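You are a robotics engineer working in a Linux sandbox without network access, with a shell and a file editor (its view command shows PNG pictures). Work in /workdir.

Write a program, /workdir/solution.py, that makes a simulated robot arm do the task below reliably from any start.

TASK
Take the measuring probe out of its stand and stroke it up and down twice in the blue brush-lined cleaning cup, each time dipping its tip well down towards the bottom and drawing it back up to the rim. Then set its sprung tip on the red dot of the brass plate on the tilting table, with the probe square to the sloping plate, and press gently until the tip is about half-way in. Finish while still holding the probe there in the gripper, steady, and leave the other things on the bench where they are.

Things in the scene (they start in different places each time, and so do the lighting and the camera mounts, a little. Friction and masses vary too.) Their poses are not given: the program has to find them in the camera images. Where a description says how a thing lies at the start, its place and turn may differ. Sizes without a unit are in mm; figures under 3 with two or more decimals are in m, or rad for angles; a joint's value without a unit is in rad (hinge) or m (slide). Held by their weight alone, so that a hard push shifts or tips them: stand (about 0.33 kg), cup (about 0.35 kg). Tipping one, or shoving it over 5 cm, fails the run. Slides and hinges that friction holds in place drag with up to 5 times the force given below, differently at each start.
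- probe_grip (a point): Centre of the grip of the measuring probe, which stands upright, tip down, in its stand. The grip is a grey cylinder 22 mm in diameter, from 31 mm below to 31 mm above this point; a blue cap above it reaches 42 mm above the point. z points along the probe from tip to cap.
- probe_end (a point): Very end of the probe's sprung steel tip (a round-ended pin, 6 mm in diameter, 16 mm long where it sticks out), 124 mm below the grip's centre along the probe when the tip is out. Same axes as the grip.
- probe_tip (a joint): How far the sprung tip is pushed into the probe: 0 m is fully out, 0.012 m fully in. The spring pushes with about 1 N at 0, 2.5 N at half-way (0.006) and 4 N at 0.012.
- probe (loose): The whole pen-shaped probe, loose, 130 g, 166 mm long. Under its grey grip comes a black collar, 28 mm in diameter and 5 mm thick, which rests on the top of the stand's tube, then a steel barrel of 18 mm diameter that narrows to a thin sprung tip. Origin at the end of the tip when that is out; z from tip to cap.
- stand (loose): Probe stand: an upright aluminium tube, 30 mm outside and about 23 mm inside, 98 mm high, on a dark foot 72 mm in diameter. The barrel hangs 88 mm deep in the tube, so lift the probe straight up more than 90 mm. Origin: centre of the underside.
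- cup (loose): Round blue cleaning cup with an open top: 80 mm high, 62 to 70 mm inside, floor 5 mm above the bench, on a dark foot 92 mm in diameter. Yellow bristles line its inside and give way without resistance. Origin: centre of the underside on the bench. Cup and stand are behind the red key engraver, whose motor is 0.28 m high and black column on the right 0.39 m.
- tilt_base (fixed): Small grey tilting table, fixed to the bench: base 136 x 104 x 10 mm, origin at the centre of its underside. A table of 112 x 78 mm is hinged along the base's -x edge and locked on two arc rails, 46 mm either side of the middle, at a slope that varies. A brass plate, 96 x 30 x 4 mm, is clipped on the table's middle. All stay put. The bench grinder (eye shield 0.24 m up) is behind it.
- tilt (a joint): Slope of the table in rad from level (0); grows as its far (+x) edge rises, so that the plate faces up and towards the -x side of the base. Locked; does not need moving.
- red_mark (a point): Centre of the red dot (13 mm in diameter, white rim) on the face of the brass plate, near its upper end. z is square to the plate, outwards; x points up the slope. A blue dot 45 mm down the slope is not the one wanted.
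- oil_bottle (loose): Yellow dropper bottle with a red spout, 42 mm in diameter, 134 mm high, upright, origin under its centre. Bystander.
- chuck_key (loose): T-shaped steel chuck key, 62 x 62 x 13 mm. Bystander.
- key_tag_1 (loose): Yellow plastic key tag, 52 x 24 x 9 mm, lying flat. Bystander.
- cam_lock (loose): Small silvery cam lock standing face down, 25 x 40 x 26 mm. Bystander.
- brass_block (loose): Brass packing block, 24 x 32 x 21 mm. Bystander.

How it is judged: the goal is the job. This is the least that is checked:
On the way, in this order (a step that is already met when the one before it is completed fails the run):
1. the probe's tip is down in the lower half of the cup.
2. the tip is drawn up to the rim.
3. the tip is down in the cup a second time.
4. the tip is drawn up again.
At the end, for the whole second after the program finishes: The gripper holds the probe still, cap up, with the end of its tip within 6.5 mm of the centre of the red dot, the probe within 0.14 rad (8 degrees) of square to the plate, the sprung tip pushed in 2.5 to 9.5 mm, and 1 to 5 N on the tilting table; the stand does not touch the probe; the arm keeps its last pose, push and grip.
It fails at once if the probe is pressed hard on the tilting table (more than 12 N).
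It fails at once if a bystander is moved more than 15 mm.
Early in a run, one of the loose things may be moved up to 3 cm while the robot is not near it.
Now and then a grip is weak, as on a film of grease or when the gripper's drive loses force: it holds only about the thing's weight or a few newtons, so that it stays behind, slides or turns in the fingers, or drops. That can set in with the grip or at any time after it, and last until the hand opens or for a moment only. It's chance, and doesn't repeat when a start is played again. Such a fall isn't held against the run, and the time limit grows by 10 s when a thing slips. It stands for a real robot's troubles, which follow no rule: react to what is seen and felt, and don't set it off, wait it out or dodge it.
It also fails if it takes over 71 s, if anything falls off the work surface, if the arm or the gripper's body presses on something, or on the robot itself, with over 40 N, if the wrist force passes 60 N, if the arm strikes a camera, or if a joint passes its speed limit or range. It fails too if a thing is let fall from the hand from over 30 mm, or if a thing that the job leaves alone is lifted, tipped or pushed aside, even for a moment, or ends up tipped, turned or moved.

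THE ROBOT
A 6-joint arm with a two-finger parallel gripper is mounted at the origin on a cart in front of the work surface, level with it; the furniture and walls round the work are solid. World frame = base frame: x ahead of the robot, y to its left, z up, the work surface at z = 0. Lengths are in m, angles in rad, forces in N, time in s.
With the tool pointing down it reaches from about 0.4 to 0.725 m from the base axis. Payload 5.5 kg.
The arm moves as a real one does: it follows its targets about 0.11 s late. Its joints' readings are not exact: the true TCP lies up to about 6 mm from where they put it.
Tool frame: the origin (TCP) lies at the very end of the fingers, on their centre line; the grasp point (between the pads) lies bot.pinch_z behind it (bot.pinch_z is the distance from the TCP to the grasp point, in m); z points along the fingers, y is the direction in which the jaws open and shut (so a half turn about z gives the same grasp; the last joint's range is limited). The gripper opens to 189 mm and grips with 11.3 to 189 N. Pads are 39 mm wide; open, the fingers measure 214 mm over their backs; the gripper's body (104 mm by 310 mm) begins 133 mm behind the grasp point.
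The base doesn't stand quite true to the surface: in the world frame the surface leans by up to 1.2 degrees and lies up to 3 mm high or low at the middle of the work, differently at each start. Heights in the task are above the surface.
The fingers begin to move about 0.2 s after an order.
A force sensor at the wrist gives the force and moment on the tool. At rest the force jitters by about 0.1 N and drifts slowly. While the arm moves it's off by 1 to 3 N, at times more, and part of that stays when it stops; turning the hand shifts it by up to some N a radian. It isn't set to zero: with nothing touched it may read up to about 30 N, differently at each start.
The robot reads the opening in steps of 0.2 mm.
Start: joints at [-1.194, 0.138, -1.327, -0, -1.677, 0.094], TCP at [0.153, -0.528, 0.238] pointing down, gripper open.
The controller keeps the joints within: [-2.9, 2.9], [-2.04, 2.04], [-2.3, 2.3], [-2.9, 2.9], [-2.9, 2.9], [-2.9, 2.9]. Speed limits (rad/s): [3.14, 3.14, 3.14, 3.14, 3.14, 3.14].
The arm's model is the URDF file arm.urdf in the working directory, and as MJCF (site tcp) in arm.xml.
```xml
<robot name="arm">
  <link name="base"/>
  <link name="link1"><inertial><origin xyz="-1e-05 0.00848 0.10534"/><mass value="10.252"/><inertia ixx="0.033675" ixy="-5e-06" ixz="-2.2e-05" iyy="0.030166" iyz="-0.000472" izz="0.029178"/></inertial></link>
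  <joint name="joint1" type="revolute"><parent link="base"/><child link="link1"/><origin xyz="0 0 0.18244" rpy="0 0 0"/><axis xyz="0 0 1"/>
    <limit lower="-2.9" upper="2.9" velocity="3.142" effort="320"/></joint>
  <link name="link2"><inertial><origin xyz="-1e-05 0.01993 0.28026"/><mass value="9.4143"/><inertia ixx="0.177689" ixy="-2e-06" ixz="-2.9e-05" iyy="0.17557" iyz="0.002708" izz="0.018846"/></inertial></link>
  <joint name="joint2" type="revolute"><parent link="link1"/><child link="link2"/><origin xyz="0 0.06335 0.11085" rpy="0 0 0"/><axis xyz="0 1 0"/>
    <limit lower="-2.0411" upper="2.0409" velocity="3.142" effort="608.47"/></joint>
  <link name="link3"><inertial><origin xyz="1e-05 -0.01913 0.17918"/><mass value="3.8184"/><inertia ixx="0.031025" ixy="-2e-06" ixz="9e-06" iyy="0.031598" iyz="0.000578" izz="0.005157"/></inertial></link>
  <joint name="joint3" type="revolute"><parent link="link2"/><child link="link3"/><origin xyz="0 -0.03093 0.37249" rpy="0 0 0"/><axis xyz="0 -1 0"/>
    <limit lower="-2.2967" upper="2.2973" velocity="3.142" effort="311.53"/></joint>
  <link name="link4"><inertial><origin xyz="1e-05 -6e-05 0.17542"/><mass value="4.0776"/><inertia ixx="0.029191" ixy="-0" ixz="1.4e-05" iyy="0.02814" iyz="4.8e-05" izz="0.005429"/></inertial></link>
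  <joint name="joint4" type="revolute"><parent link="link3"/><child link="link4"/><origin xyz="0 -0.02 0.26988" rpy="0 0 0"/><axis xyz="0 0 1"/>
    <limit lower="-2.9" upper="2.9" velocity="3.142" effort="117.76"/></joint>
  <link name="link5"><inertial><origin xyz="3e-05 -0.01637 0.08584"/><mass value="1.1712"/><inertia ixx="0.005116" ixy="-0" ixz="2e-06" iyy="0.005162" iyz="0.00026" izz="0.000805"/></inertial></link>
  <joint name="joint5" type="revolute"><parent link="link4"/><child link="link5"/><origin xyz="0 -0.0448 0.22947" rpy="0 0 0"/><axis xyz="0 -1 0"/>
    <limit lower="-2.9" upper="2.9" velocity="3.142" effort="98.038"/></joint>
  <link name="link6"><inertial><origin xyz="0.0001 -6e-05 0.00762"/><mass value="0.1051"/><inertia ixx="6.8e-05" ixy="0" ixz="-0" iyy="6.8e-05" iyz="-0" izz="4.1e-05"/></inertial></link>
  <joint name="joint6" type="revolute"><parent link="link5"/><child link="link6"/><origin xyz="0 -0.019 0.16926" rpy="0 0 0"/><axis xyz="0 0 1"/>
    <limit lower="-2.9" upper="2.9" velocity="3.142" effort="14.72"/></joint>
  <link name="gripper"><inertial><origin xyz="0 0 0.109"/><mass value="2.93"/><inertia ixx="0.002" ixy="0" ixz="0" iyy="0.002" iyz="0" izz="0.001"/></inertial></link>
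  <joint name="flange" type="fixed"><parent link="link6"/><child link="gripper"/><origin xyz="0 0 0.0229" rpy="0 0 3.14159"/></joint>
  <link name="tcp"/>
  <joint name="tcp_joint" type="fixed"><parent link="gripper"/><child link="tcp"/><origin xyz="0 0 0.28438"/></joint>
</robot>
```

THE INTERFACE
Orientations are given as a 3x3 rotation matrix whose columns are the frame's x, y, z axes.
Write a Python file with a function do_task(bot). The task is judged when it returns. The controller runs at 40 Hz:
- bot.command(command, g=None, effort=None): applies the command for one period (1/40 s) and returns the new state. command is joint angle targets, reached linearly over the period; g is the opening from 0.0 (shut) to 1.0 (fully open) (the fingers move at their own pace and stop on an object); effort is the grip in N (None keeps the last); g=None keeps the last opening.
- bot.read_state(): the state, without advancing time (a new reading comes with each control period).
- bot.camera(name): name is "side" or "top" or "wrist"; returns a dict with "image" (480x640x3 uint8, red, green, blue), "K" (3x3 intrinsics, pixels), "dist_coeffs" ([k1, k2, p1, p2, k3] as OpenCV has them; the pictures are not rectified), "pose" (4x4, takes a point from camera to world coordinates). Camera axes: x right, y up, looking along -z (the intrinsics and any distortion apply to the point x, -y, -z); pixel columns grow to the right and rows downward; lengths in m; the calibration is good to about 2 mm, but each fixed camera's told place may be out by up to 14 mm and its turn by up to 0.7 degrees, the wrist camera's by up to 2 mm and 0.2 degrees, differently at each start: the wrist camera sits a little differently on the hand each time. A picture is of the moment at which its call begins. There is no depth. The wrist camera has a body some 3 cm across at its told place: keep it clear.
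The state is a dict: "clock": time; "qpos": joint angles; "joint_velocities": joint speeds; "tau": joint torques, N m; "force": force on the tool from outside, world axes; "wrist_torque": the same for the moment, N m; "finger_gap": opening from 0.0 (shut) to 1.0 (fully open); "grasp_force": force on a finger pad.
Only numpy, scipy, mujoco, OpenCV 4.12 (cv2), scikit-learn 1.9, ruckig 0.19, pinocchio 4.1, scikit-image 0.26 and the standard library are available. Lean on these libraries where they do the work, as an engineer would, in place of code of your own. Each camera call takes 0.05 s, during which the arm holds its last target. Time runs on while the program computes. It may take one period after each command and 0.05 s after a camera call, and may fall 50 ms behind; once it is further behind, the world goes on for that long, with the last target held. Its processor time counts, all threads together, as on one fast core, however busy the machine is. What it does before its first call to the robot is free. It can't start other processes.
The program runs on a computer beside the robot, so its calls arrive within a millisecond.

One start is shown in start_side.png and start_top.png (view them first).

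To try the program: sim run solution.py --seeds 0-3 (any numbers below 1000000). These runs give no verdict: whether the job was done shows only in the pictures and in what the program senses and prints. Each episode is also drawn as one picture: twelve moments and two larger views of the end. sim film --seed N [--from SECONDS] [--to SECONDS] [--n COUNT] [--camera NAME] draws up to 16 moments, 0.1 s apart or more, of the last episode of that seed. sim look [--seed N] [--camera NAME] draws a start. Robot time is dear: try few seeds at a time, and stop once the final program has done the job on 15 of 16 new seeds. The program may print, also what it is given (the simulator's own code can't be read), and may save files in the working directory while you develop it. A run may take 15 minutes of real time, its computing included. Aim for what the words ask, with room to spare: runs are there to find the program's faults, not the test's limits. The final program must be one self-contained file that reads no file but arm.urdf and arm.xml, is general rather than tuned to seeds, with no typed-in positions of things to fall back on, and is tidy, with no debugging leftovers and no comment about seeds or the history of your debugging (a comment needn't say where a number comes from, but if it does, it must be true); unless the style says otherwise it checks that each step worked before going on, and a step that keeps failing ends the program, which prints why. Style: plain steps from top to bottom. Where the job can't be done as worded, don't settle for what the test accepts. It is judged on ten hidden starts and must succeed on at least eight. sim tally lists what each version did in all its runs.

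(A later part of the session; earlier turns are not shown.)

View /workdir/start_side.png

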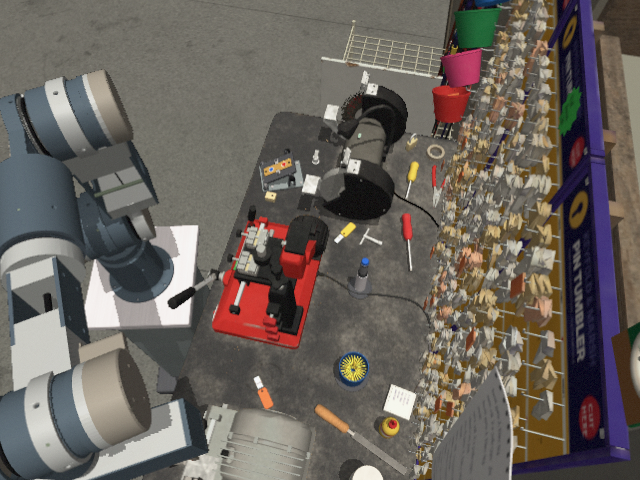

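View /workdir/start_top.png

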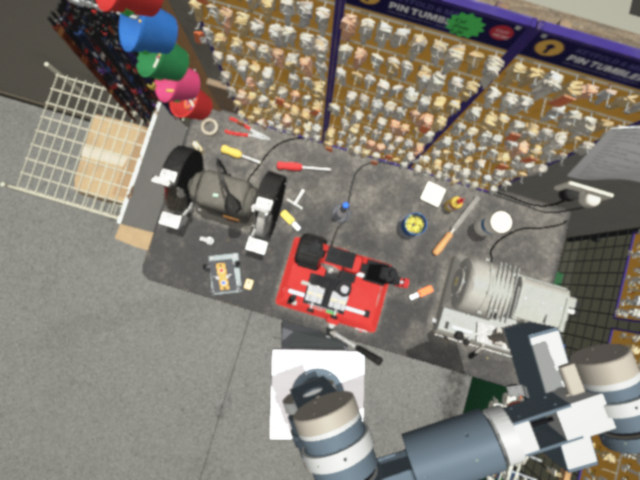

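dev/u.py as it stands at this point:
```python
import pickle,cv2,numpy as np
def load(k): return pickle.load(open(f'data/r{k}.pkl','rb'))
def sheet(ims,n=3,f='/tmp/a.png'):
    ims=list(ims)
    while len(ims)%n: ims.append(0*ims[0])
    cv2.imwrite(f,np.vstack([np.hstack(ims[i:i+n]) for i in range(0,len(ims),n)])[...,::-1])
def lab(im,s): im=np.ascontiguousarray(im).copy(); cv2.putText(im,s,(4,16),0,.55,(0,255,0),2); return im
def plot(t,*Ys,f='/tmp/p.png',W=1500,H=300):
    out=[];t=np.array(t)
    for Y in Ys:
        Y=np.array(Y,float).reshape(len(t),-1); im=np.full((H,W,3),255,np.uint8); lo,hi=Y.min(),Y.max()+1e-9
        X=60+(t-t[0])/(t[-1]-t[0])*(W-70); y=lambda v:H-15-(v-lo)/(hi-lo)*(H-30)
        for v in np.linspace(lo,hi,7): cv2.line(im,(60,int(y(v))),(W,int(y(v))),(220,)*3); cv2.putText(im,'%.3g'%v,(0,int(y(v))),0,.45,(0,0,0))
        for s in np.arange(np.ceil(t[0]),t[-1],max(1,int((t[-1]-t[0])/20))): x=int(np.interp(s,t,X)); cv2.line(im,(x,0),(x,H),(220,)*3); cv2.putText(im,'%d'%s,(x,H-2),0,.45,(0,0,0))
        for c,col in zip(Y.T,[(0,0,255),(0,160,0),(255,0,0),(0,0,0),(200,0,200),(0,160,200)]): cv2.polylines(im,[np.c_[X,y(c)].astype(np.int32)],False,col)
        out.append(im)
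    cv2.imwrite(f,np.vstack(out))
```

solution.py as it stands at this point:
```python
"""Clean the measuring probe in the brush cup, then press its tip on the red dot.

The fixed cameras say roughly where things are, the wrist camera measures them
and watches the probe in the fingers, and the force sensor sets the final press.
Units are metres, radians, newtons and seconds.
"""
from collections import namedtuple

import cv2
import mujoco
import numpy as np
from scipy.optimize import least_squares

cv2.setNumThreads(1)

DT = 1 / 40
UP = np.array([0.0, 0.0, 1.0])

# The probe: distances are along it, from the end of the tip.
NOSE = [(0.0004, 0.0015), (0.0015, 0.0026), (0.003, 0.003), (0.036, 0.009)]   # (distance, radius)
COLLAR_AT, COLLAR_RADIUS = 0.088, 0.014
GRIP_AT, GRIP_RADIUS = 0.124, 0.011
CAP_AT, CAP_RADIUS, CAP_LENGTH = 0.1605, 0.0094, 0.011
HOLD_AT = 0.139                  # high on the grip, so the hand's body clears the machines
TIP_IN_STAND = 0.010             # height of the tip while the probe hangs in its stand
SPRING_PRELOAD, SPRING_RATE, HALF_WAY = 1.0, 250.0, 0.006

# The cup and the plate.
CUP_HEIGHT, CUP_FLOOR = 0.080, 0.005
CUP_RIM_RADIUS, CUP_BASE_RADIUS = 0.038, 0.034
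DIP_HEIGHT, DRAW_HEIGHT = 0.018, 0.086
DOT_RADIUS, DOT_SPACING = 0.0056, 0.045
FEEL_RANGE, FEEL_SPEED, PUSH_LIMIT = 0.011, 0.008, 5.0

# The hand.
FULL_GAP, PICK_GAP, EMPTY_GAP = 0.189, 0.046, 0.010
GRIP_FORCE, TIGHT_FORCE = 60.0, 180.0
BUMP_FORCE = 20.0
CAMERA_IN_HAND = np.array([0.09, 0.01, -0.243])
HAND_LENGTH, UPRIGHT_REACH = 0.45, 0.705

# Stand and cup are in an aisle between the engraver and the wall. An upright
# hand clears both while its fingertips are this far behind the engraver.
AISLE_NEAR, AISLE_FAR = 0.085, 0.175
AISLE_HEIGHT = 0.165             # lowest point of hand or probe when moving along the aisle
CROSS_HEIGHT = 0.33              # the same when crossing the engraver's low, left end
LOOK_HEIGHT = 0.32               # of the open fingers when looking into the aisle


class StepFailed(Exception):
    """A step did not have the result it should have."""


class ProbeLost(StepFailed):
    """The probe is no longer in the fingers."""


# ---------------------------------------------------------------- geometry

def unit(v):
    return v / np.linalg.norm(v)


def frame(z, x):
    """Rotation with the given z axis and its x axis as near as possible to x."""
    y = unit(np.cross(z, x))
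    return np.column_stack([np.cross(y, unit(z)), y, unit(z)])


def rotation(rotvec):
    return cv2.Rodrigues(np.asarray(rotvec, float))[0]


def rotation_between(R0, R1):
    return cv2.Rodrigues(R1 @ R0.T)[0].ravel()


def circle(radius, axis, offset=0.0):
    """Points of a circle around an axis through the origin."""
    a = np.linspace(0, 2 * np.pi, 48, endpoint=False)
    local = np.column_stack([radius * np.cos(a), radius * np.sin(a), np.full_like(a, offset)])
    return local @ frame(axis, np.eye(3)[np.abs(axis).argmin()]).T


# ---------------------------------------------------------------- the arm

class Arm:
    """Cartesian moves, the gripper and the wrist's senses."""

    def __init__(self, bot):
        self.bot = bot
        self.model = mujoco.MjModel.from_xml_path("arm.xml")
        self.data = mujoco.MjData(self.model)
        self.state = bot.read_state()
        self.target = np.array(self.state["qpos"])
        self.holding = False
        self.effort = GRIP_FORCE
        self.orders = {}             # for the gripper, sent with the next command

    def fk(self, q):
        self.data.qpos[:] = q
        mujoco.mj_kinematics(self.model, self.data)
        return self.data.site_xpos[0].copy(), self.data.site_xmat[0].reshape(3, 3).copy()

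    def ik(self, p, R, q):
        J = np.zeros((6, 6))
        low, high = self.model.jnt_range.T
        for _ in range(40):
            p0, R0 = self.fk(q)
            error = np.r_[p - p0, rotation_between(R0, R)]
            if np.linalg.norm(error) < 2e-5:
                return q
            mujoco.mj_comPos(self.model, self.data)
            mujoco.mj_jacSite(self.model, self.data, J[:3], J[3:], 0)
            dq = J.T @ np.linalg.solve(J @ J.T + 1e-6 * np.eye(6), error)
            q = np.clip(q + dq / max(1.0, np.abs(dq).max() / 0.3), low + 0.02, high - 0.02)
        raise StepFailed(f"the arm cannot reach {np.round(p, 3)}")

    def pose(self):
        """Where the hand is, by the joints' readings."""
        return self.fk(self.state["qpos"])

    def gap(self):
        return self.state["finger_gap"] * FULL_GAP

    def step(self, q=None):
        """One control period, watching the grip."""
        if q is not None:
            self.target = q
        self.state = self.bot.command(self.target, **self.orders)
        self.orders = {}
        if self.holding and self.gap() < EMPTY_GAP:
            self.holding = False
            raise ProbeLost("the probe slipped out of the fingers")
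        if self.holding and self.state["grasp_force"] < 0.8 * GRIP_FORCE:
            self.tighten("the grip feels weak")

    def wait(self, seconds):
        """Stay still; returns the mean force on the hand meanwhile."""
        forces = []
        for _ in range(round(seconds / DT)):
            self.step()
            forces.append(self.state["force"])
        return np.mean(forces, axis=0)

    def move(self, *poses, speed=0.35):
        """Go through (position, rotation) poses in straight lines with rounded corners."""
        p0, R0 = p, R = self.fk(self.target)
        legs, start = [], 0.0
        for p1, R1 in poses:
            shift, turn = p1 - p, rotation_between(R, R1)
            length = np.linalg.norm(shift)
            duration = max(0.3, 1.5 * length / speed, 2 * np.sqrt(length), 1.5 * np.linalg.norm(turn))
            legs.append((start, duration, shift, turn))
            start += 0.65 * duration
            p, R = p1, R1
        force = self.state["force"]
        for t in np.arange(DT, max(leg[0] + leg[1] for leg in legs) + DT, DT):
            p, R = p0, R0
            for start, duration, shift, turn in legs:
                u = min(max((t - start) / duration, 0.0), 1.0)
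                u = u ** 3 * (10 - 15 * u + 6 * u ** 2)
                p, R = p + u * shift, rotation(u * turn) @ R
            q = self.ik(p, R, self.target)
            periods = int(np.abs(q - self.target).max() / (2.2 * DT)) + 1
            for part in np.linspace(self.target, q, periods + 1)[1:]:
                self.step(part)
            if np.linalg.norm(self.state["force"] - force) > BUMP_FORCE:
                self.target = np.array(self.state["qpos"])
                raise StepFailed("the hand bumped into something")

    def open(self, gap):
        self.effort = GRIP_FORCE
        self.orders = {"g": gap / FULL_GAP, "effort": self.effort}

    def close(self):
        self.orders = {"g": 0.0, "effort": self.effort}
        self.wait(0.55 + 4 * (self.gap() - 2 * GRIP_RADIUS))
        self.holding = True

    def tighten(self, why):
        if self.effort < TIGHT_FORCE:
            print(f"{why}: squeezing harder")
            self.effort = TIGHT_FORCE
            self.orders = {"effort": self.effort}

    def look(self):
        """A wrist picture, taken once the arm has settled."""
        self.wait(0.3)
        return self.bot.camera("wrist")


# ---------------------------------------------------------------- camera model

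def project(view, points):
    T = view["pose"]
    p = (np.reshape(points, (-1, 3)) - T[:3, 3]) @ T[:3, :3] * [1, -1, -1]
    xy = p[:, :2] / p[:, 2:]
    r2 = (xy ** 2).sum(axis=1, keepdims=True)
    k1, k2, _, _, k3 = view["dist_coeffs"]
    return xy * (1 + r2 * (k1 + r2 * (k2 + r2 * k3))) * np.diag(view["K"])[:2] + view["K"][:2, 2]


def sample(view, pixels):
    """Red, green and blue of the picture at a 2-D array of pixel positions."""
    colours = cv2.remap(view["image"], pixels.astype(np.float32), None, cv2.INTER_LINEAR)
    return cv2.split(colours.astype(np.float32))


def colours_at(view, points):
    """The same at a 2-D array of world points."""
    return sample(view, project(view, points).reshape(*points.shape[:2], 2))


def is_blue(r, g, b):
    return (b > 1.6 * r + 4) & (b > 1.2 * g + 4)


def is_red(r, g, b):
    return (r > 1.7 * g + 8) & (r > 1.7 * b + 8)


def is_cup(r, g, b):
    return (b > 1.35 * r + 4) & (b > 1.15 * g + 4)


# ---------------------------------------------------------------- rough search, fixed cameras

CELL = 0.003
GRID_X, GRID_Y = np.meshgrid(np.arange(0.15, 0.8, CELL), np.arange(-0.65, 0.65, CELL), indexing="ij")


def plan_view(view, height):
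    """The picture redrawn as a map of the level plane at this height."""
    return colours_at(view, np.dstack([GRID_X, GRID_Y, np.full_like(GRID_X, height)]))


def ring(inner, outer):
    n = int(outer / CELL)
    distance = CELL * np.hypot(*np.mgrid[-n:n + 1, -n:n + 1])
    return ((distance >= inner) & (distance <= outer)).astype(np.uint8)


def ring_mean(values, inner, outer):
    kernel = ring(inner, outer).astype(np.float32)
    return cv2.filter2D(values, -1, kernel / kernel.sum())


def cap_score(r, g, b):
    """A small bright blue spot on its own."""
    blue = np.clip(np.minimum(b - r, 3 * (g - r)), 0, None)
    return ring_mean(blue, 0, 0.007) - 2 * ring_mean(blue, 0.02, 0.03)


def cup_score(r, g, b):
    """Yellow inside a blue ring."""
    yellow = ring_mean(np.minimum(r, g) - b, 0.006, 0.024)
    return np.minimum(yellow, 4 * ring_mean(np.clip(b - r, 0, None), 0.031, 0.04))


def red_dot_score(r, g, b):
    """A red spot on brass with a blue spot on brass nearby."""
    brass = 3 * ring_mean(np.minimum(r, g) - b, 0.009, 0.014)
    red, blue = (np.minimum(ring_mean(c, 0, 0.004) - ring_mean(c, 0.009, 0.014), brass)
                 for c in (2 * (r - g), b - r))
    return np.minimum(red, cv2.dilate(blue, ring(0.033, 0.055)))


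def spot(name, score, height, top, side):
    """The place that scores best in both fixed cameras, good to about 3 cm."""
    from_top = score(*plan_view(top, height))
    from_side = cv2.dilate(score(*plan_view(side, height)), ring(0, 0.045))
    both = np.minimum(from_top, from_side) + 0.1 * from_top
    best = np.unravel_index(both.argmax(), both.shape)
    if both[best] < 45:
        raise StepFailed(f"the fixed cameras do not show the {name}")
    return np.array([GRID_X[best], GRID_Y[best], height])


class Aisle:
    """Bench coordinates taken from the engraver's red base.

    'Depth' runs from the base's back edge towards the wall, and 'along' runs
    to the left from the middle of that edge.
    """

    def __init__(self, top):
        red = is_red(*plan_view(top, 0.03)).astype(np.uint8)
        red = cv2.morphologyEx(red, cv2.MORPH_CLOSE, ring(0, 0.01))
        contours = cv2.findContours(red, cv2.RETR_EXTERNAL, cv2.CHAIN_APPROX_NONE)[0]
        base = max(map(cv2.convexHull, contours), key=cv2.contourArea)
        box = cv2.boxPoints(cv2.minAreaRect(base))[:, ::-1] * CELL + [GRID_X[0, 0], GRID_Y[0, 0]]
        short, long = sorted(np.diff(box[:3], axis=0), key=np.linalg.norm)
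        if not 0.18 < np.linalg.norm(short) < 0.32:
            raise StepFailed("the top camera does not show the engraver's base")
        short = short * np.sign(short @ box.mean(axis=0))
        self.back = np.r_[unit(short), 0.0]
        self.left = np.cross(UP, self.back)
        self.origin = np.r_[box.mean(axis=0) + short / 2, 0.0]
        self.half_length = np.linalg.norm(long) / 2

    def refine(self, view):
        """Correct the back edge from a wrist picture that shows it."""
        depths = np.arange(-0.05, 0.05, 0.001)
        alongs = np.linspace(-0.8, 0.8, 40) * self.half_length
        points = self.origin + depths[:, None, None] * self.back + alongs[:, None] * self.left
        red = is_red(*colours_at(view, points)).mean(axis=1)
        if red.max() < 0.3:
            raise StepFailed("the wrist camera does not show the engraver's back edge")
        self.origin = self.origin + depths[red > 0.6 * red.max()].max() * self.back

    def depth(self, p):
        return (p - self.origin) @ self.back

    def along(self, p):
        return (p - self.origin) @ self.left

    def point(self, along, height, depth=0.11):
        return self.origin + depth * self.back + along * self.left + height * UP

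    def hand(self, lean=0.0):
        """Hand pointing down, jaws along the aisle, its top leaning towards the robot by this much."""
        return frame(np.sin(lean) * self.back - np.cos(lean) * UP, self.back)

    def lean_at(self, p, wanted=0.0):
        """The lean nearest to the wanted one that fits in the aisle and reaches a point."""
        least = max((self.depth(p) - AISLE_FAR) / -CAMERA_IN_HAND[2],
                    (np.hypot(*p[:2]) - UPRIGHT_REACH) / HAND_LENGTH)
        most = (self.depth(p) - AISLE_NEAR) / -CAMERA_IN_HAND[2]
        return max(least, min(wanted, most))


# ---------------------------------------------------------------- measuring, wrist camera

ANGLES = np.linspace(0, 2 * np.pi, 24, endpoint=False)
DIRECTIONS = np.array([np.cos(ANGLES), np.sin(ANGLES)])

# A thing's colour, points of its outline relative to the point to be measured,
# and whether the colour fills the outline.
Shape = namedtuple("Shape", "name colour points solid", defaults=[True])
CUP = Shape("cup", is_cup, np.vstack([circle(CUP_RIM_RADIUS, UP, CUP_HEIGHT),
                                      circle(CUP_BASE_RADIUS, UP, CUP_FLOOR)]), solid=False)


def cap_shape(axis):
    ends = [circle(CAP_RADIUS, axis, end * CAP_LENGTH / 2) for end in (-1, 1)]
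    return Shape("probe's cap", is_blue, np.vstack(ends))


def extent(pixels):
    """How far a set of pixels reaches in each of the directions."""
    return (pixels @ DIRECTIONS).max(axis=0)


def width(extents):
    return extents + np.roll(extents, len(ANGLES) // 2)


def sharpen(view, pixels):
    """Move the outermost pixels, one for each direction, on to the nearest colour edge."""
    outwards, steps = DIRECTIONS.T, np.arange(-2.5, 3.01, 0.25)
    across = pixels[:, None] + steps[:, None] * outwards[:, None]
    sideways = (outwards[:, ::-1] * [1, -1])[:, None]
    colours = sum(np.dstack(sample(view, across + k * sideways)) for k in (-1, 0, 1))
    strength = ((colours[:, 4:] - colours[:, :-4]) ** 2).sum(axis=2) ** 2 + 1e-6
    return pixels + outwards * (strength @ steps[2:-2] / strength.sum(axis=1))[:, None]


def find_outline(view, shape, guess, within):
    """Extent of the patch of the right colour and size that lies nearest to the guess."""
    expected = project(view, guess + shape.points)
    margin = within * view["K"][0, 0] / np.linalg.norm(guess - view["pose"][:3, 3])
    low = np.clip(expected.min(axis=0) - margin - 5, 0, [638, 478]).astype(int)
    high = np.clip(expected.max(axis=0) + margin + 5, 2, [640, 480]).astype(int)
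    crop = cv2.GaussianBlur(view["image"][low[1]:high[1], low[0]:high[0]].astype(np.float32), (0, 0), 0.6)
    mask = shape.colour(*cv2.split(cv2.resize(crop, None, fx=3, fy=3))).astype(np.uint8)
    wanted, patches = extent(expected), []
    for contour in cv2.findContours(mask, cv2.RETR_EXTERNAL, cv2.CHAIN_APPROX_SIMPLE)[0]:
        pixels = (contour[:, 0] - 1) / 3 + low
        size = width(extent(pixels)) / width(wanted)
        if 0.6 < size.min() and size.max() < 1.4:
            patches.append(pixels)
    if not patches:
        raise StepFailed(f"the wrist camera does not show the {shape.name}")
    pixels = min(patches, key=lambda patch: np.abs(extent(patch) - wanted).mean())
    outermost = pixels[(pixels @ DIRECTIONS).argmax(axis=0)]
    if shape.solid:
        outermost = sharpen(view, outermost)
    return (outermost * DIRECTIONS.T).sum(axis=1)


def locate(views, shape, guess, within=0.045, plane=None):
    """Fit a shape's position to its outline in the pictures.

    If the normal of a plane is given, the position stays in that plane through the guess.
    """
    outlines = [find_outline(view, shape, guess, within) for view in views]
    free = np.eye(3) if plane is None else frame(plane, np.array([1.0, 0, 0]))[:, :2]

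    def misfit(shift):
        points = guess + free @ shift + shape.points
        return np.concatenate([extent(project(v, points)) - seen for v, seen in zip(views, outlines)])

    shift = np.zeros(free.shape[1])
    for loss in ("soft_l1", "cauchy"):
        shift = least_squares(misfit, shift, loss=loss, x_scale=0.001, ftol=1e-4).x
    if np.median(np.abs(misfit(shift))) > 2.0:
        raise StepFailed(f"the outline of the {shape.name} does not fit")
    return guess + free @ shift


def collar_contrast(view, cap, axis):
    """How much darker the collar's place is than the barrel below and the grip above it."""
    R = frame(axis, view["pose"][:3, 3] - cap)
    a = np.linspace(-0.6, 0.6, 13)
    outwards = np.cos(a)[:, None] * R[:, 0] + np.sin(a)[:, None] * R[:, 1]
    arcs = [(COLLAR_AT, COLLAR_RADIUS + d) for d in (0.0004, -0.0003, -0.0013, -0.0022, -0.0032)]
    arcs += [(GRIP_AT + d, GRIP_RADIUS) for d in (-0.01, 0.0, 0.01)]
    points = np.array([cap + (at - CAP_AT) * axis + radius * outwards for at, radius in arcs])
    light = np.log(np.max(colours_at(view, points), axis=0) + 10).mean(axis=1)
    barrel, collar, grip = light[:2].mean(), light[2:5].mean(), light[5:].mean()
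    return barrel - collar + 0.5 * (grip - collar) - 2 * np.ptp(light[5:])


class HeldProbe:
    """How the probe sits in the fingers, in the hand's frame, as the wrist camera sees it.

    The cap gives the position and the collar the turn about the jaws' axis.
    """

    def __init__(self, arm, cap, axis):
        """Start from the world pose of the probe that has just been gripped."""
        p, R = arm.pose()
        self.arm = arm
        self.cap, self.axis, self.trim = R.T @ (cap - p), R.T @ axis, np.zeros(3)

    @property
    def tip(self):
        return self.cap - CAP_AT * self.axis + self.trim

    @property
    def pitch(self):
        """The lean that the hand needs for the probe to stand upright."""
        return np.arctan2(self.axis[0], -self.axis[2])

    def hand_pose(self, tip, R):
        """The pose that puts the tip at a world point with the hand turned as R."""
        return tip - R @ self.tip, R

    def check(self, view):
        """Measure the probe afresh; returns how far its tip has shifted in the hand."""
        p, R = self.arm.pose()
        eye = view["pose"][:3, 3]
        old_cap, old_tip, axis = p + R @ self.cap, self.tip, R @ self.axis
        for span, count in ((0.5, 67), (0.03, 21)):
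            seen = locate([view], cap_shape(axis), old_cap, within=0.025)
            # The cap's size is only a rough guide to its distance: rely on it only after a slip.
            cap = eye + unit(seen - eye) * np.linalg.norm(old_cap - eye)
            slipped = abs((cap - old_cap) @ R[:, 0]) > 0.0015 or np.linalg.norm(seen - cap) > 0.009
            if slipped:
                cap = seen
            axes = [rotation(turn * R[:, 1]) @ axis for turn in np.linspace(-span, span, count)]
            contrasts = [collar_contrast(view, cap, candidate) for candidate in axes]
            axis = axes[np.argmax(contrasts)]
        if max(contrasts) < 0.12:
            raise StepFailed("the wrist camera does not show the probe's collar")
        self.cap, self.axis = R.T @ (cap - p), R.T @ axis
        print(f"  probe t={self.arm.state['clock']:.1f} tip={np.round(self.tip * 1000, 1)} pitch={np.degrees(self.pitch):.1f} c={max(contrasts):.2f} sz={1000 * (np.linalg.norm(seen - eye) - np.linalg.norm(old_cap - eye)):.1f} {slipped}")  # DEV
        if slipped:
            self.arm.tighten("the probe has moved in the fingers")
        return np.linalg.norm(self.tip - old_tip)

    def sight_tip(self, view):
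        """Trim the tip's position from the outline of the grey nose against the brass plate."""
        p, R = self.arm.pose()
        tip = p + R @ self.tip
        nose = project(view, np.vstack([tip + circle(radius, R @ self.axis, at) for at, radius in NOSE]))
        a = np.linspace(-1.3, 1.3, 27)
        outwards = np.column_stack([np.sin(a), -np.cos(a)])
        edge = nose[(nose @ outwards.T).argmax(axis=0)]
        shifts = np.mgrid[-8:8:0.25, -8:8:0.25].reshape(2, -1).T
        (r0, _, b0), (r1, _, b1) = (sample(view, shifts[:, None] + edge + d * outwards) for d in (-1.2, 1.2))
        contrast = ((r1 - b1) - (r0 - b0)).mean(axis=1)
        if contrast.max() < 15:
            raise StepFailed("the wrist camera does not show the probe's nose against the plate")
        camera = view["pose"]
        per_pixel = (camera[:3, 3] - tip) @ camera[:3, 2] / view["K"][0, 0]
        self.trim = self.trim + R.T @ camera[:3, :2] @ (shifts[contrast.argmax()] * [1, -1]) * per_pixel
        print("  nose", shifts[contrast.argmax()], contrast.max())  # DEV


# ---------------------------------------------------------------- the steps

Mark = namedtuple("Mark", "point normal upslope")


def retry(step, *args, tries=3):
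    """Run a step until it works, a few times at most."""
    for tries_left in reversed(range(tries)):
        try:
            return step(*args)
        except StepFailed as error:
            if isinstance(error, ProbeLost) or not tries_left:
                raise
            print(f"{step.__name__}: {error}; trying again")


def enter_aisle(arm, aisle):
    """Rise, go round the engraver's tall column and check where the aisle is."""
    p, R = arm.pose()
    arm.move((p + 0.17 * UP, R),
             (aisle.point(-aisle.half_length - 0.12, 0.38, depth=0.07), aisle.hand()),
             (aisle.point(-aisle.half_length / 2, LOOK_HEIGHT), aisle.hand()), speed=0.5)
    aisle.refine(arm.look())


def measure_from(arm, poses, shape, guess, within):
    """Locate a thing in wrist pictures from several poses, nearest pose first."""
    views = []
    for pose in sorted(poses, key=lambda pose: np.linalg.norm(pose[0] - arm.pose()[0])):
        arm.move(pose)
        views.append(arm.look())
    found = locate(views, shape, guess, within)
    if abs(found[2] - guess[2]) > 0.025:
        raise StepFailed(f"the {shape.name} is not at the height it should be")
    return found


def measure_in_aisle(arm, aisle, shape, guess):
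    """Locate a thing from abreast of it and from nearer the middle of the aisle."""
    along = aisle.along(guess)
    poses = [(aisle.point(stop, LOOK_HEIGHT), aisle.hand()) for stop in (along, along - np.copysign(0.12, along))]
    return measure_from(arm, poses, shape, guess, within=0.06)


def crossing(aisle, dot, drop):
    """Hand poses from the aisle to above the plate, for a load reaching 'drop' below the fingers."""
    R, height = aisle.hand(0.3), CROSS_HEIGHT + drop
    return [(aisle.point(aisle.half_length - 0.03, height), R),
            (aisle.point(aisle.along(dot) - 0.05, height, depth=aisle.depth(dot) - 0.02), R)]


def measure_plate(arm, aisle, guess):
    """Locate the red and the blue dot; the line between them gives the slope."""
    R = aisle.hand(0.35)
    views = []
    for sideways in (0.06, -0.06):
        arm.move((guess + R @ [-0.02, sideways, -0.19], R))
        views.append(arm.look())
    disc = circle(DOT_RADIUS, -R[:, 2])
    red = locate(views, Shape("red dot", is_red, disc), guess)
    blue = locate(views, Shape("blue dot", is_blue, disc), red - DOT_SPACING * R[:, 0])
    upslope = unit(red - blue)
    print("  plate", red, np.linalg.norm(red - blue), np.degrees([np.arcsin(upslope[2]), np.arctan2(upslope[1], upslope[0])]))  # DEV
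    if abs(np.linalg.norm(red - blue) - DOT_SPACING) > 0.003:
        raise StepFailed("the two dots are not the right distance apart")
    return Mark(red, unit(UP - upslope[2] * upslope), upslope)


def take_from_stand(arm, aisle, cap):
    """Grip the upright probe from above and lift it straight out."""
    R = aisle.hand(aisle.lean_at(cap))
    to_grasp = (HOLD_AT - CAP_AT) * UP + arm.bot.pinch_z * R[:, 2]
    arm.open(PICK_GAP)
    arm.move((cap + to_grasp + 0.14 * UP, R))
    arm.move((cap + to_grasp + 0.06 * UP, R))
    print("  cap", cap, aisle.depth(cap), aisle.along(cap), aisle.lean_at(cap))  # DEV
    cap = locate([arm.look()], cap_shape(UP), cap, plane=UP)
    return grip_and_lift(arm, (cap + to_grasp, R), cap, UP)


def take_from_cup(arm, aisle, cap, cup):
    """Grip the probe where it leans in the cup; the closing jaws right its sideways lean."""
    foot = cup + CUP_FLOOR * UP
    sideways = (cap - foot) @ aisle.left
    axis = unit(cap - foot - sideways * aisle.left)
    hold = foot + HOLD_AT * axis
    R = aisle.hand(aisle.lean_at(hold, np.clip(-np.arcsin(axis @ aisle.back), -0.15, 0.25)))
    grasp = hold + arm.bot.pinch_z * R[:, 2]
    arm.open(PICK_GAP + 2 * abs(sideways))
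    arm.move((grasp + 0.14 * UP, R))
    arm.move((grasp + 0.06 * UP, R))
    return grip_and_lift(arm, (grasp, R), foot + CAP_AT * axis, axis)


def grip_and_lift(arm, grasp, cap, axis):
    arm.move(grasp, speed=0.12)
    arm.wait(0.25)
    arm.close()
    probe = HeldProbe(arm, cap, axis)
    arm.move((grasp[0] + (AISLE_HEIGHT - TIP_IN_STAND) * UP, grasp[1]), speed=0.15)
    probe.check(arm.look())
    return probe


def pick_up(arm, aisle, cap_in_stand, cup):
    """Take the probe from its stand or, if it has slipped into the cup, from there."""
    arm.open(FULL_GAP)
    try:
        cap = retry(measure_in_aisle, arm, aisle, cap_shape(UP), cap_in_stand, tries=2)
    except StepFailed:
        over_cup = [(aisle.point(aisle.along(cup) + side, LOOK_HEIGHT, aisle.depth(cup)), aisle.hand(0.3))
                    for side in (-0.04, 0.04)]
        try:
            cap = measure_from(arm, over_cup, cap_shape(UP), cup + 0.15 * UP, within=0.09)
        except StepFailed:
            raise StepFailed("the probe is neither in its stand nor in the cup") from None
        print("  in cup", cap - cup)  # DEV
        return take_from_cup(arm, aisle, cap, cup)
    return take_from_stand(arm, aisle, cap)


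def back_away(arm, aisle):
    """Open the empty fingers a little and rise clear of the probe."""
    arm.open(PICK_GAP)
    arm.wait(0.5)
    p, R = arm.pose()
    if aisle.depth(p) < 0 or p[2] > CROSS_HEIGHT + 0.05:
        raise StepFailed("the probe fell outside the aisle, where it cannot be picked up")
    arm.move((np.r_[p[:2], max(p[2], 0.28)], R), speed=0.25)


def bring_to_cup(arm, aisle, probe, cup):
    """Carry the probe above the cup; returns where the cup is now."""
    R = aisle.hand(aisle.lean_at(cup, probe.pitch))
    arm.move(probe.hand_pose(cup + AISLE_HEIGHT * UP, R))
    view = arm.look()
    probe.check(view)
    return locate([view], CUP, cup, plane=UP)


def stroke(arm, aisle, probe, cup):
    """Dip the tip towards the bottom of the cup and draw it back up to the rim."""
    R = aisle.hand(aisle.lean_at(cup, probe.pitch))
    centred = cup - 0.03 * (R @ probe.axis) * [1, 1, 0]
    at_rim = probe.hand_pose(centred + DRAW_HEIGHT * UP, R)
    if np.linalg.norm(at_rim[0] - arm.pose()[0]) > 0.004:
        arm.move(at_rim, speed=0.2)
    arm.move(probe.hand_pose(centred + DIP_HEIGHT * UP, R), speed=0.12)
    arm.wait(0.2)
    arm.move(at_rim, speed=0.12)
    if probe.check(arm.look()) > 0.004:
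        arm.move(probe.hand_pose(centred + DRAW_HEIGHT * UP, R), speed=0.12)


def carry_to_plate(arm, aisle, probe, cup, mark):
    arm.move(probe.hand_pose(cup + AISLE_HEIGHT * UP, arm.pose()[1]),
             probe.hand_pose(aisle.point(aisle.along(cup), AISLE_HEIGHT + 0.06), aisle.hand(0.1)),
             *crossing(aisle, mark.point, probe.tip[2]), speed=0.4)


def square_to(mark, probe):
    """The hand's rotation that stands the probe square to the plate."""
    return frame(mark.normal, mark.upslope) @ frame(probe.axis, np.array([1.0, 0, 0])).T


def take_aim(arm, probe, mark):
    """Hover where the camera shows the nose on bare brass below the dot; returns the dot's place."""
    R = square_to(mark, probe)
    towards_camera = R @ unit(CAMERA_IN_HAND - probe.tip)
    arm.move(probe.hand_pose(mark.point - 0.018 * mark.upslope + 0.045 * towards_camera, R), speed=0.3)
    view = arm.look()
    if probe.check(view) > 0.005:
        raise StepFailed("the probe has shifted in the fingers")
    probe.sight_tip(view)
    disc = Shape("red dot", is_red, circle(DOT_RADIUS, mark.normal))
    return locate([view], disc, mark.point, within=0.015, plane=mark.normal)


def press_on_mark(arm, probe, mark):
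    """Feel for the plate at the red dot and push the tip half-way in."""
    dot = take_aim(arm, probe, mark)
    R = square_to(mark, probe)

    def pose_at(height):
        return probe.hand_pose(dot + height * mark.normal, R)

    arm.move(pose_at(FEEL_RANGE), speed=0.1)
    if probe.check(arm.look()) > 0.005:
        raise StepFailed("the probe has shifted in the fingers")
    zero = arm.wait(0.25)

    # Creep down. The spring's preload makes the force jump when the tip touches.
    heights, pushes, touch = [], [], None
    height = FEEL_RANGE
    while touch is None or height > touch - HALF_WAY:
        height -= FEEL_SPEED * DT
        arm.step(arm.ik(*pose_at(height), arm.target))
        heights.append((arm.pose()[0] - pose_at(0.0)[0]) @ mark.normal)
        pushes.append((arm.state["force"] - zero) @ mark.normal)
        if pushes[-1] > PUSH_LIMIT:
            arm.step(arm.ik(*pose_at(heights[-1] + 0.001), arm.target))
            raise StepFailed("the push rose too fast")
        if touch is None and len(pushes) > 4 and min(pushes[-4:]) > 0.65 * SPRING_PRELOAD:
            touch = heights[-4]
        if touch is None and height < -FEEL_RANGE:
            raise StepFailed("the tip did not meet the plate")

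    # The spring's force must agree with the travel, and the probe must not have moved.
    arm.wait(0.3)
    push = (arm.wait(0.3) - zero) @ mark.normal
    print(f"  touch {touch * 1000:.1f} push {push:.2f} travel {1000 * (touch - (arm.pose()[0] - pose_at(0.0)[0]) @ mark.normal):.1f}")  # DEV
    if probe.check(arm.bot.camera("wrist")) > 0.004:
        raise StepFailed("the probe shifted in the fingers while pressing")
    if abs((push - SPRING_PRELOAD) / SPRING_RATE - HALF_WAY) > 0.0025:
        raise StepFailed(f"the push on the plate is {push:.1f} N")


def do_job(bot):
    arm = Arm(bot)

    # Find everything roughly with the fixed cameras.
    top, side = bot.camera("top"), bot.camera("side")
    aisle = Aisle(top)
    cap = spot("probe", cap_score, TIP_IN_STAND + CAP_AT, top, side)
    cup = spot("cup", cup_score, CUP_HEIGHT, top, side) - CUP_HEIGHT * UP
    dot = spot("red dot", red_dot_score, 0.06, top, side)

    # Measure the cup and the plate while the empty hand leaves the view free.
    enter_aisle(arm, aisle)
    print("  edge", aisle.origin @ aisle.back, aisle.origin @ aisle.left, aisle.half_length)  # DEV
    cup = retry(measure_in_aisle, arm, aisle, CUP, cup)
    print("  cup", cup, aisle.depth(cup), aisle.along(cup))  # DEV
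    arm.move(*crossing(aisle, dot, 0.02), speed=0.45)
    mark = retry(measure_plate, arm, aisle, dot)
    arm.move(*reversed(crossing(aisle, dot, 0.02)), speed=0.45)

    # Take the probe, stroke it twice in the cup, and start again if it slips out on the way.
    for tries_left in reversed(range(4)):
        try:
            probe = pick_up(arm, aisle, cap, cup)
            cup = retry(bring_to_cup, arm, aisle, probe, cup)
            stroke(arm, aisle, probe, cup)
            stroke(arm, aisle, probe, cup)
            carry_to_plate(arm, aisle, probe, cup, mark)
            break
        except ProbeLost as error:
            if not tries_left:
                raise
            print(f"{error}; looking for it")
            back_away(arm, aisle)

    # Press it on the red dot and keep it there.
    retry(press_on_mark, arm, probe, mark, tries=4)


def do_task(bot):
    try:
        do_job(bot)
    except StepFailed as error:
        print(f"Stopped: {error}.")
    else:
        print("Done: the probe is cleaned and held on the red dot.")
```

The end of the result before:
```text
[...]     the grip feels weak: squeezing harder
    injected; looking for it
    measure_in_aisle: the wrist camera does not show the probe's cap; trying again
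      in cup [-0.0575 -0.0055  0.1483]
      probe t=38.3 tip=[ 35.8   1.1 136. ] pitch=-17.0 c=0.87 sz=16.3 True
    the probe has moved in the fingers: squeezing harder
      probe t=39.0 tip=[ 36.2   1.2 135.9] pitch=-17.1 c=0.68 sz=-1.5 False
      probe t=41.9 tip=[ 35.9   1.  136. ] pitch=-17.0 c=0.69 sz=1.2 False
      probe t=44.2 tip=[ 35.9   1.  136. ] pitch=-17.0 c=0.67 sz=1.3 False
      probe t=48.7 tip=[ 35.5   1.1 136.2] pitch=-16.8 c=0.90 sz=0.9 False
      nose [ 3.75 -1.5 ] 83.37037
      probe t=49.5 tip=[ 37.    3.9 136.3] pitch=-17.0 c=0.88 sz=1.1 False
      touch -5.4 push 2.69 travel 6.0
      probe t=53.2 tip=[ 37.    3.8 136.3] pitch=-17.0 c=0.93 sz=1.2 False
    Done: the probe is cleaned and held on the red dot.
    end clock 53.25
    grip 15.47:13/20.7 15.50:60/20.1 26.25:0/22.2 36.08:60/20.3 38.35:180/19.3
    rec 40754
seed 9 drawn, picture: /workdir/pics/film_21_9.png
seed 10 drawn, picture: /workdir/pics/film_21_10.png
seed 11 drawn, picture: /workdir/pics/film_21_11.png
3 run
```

```bash
cd /workdir; python -c "
import sys; sys.path.insert(0,'dev')
from u import *
ims=[]
for k in (44451,45535,40754):
    log,P=load(k); W=[p for p in P if p[0]=='wrist']
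    ims+=[lab(W[i][2]['image'][100:420,140:460],'%.1f'%W[i][1]['clock']) for i in (-11,-10,-9,-8,-6,-2)]
sheet(ims,6)
"; sim film --seed 10 --from 33 --to 38 --n 12 --camera wrist
```

View /tmp/a.png

View /workdir/pics/film_21_10.png

```text
picture: /workdir/pics/part_1_10.png
```

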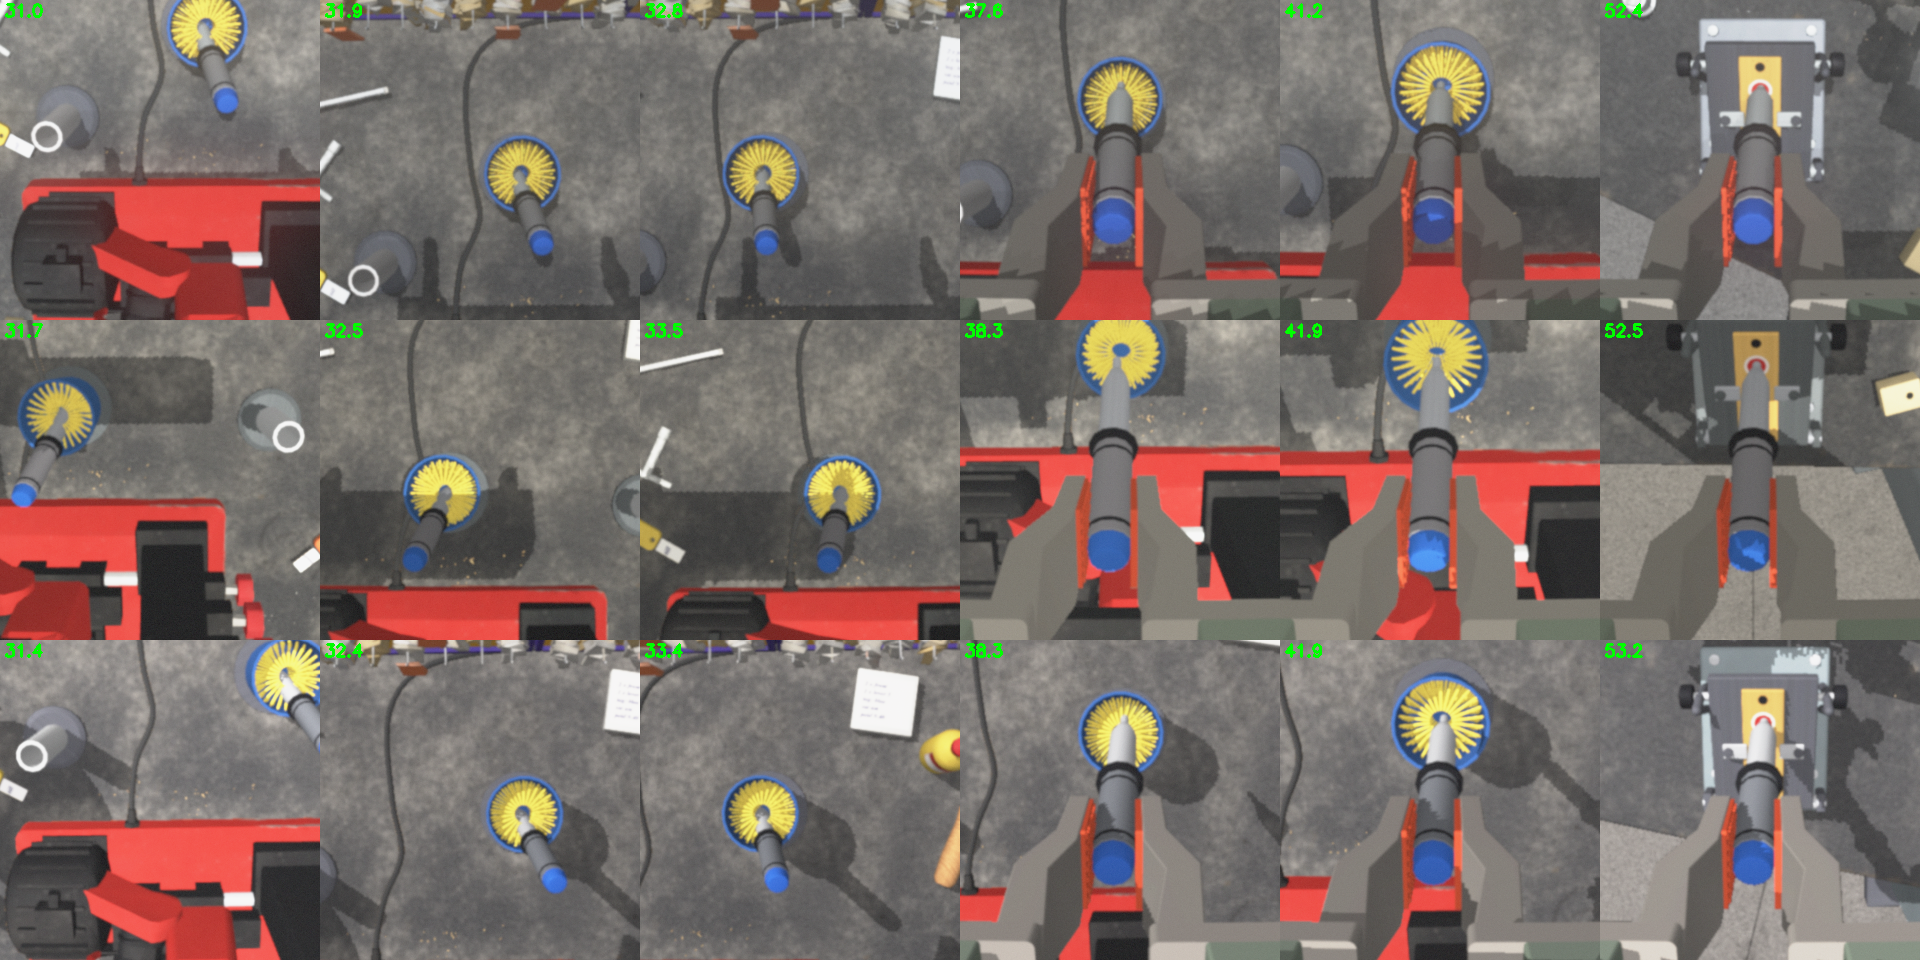

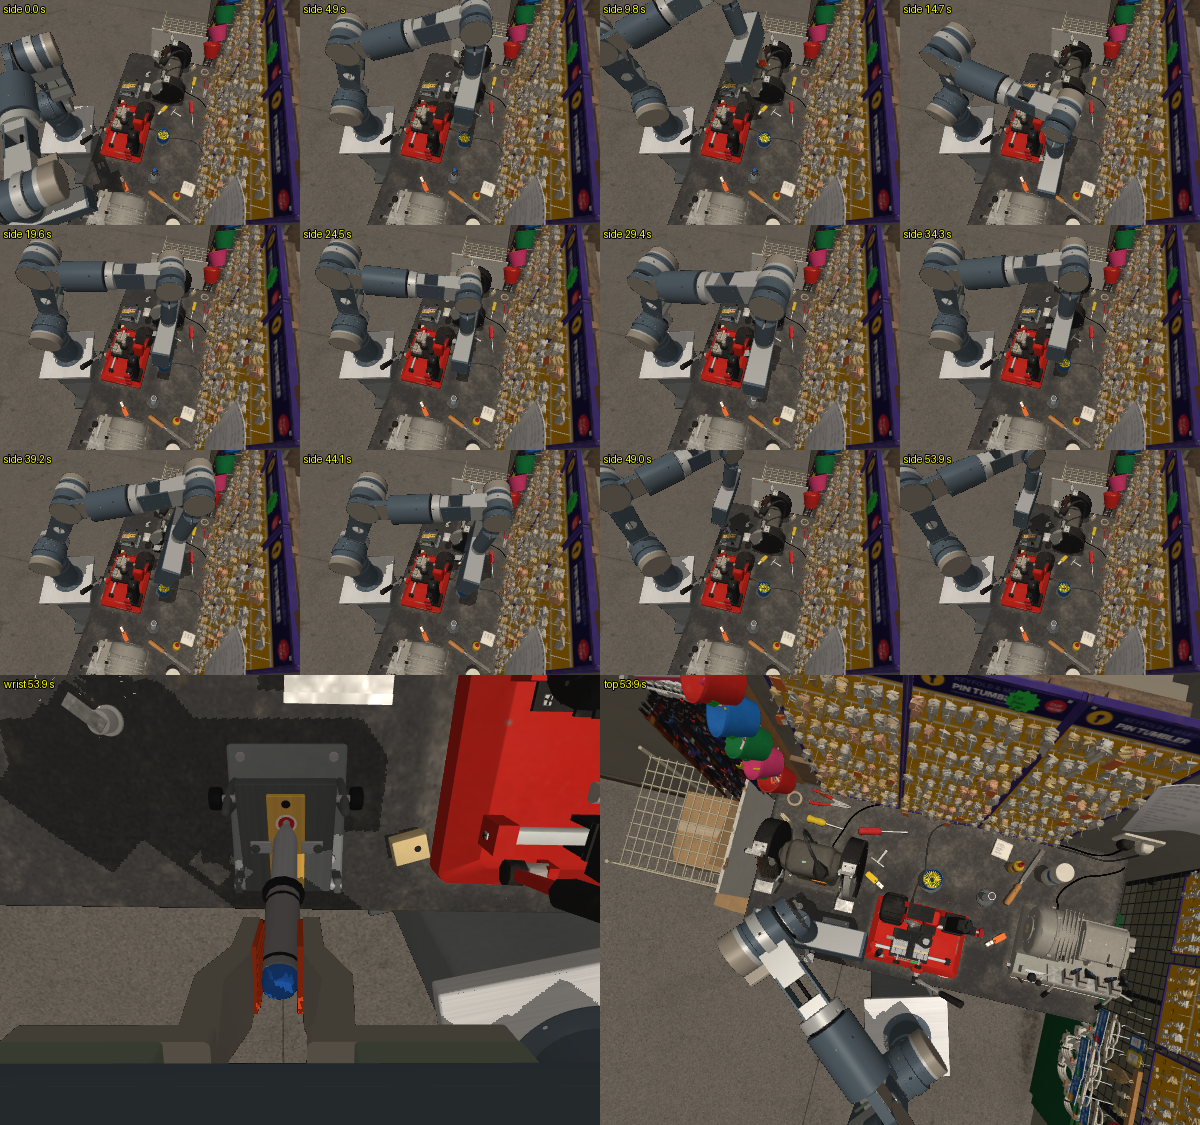

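```bash
cd /workdir; python - <<'E'
s=open('solution.py').read()
def rep(a,b):
    global s
    assert a in s,a
    s=s.replace(a,b)
rep("DRAW_HEIGHT = 0.018, 0.086","DRAW_HEIGHT = 0.018, 0.088")
rep('''        self.holding = False
        self.effort = GRIP_FORCE
''','''        self.rest_force = np.array(self.state["force"])
        self.holding = False
        self.effort = GRIP_FORCE
''')
rep('''    def step(self, q=None):''','''    def load(self):
        return np.linalg.norm(self.state["force"] - self.rest_force)

    def step(self, q=None):''')
rep('''        force = self.state["force"]
        for t in''','''        limit = max(BUMP_FORCE, self.load() + 5.0)
        for t in''')
rep('''if np.linalg.norm(self.state["force"] - force) > BUMP_FORCE:''','''if self.load() > limit:''')
rep("BUMP_FORCE = 20.0","BUMP_FORCE = 22.0")
rep('''            axes = [rotation(turn * R[:, 1]) @ axis for turn in np.linspace(-span, span, count)]
            contrasts = [collar_contrast(view, cap, candidate) for candidate in axes]
            axis = axes[np.argmax(contrasts)]
        if max(contrasts) < 0.12:
            raise StepFailed("the wrist camera does not show the probe's collar")
''','''            turns = np.linspace(-span, span, count)
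            contrasts = np.array([collar_contrast(view, cap, rotation(turn * R[:, 1]) @ axis) for turn in turns])
            if contrasts.max() > 0.12:
                axis = rotation(turns[np.argmax(contrasts - 0.5 * np.abs(turns))] * R[:, 1]) @ axis
            elif slipped:
                raise StepFailed("the wrist camera does not show the probe's collar")
''')
rep('''    def hand_pose(self, tip, R):''','''    @property
    def towards_camera(self):
        return unit(CAMERA_IN_HAND - self.tip)

    def hand_pose(self, tip, R):''')
rep('''    towards_camera = R @ unit(CAMERA_IN_HAND - probe.tip)
    arm.move(probe.hand_pose(mark.point - 0.018 * mark.upslope + 0.045 * towards_camera, R), speed=0.3)''','''    hover = mark.point - 0.018 * mark.upslope + 0.045 * R @ probe.towards_camera
    arm.move(probe.hand_pose(hover, R), speed=0.3)''')
rep('''            touch = heights[-4]
''','''            touch = heights[-4]
            # An early or late touch shows an error along the line of sight, which also spoils the aim.
            error = -touch * probe.towards_camera / (probe.towards_camera @ probe.axis)
            if np.linalg.norm(np.cross(error, probe.axis)) > 0.002:
                probe.trim = probe.trim + error
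                raise StepFailed(f"the tip met the plate {abs(touch) * 1000:.0f} mm from where expected")
''')
a=s.index('def pick_up'); b=s.index('def back_away')
s=s[:a]+'''def pick_up(arm, aisle, cap_in_stand, cup):
    """Take the probe from its stand or, if it has slipped into the cup, from there."""
    arm.open(FULL_GAP)
    try:
        cap = retry(measure_in_aisle, arm, aisle, cap_shape(UP), cap_in_stand, tries=2)
    except StepFailed as error:
        print(f"{error}; looking in the cup")
        over_cup = [(aisle.point(aisle.along(cup) + side, LOOK_HEIGHT, aisle.depth(cup)), aisle.hand(0.3))
                    for side in (-0.04, 0.04)]
        cap = measure_from(arm, over_cup, cap_shape(UP), cup + 0.15 * UP, within=0.09)
    if np.linalg.norm((cap - cup)[:2]) < 2 * CUP_RIM_RADIUS:
        return take_from_cup(arm, aisle, cap, cup)
    return take_from_stand(arm, aisle, cap)


'''+s[b:]
open('solution.py','w').write(s)
E
cat > dev/t7.py <<'E'
import sys; sys.path[:0]=['.','dev']
from u import *
from solution import *
from scipy.optimize import minimize
np.set_printoptions(precision=2,suppress=True,linewidth=170)
class B:
    def read_state(s): return log[0]
for k in sys.argv[1:]:
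    log,P=load(k); top,side=P[0][2],P[1][2]; W=[p[2] for p in P if p[0]=='wrist']; V=W[3:5]
    dot=spot('',red_dot_score,.06,top,side); n=np.array([-.3,0,.95]); d=circle(DOT_RADIUS,n)
    r=locate(V,Shape('c',is_red,d),dot); b=locate(V,Shape('c',is_blue,d),r-[.04,0,.015]); x=unit(r-b); R=frame(unit(UP-x[2]*x),x)
    X,Y=np.mgrid[-.074:.03:.0007,-.019:.019:.0007]; keep=~((abs(X+.0225)<.009)&(abs(Y)>.009))
    def f(p):
        pts=r+np.dstack([X,Y,p[0]*1e-3+p[1]*.02*X+p[2]*.02*Y])@R.T
        a,c=[cv2.GaussianBlur((lambda q:(q[0]-q[2])/(q[0]+q[2])+(q[0]-q[1])/(q[0]+q[1]))(colours_at(v,pts)),(0,0),1.2)[keep] for v in V]
        return np.abs(a-c).mean()
    o=minimize(f,[0,0,0],method='Nelder-Mead',options=dict(initial_simplex=np.vstack([np.zeros(3),np.eye(3)])))
    a=Arm(B()); M=[]
    for nm,s,c in P:
        if nm=='wrist' and s['grasp_force']>5:
            p,Rh=a.fk(s['qpos']); g=p-.033*Rh[:,2]; cap=locate([c],cap_shape(-Rh[:,2]),g,.025)
            T=np.linspace(-.6,.5,74); C=np.array([collar_contrast(c,cap,rotation(t*Rh[:,1])@-Rh[:,2]) for t in T]); i=C.argmax()
            M.append(C[i]-C[abs(T-T[i])>.08].max())
    print(k,'tilt %.1f'%np.degrees(np.arcsin(x[2])),'dz,dtilt,roll',o.x*[1,1.15,1.15],'collar margin',np.array(M))
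E
python dev/t7.py 45202 46518 42950 41991 46203 42270 44736 42725 43103 44451 45535 40754
```

```text
45202 tilt 14.2 dz,dtilt,roll [-0.92 -0.29  0.93] collar margin [0.87 0.8  0.77 0.78 0.78 0.52 0.62 0.62]
46518 tilt 15.1 dz,dtilt,roll [-1.4  -0.39 -3.23] collar margin [0.67 0.28 0.39 0.38 0.39 0.55 0.57 0.57]
42950 tilt 20.1 dz,dtilt,roll [-1.45 -0.68 -0.98] collar margin [0.95 0.67 0.82 0.76 0.79 0.39 0.56 0.57]
41991 tilt 19.7 dz,dtilt,roll [-0.9  -0.34 -1.12] collar margin [0.92 0.73 0.75 0.83 0.8  0.24 0.39 0.38]
46203 tilt 23.5 dz,dtilt,roll [-1.25 -0.56 -2.36] collar margin [0.95 0.57 0.48 0.51 0.49 0.47 0.52 0.48 0.47]
42270 tilt 21.0 dz,dtilt,roll [-1.22 -0.42 -0.23] collar margin [0.5  0.33 0.23 0.37 0.33 0.39 0.45 0.44]
44736 tilt 15.3 dz,dtilt,roll [-1.01  0.47 -0.6 ] collar margin [0.7  0.29 0.38 0.41 0.39 0.58 0.65 0.66]
42725 tilt 22.8 dz,dtilt,roll [-0.5   0.12 -0.9 ] collar margin [0.86 0.58 0.49 0.45 0.45 0.54 0.55 0.55]
43103 tilt 12.7 dz,dtilt,roll [-1.69 -0.14 -4.88] collar margin [1.05 0.78 0.78 0.84 0.81 0.11 0.26 0.25]
44451 tilt 20.3 dz,dtilt,roll [-1.04 -0.23 -1.23] collar margin [0.27 0.22 0.2  0.5  0.33 0.21 0.21 0.45 0.4  0.45 0.43]
45535 tilt 18.2 dz,dtilt,roll [-1.49 -0.27 -1.27] collar margin [0.87 0.9  0.94 0.64 0.14 0.62 0.63 0.27 0.21 0.6  0.68]
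40754 tilt 17.0 dz,dtilt,roll [-1.41  0.37 -2.78] collar margin [0.67 0.72 0.73 0.35 0.28 0.27 0.21 0.38 0.4  0.46 0.44]
```

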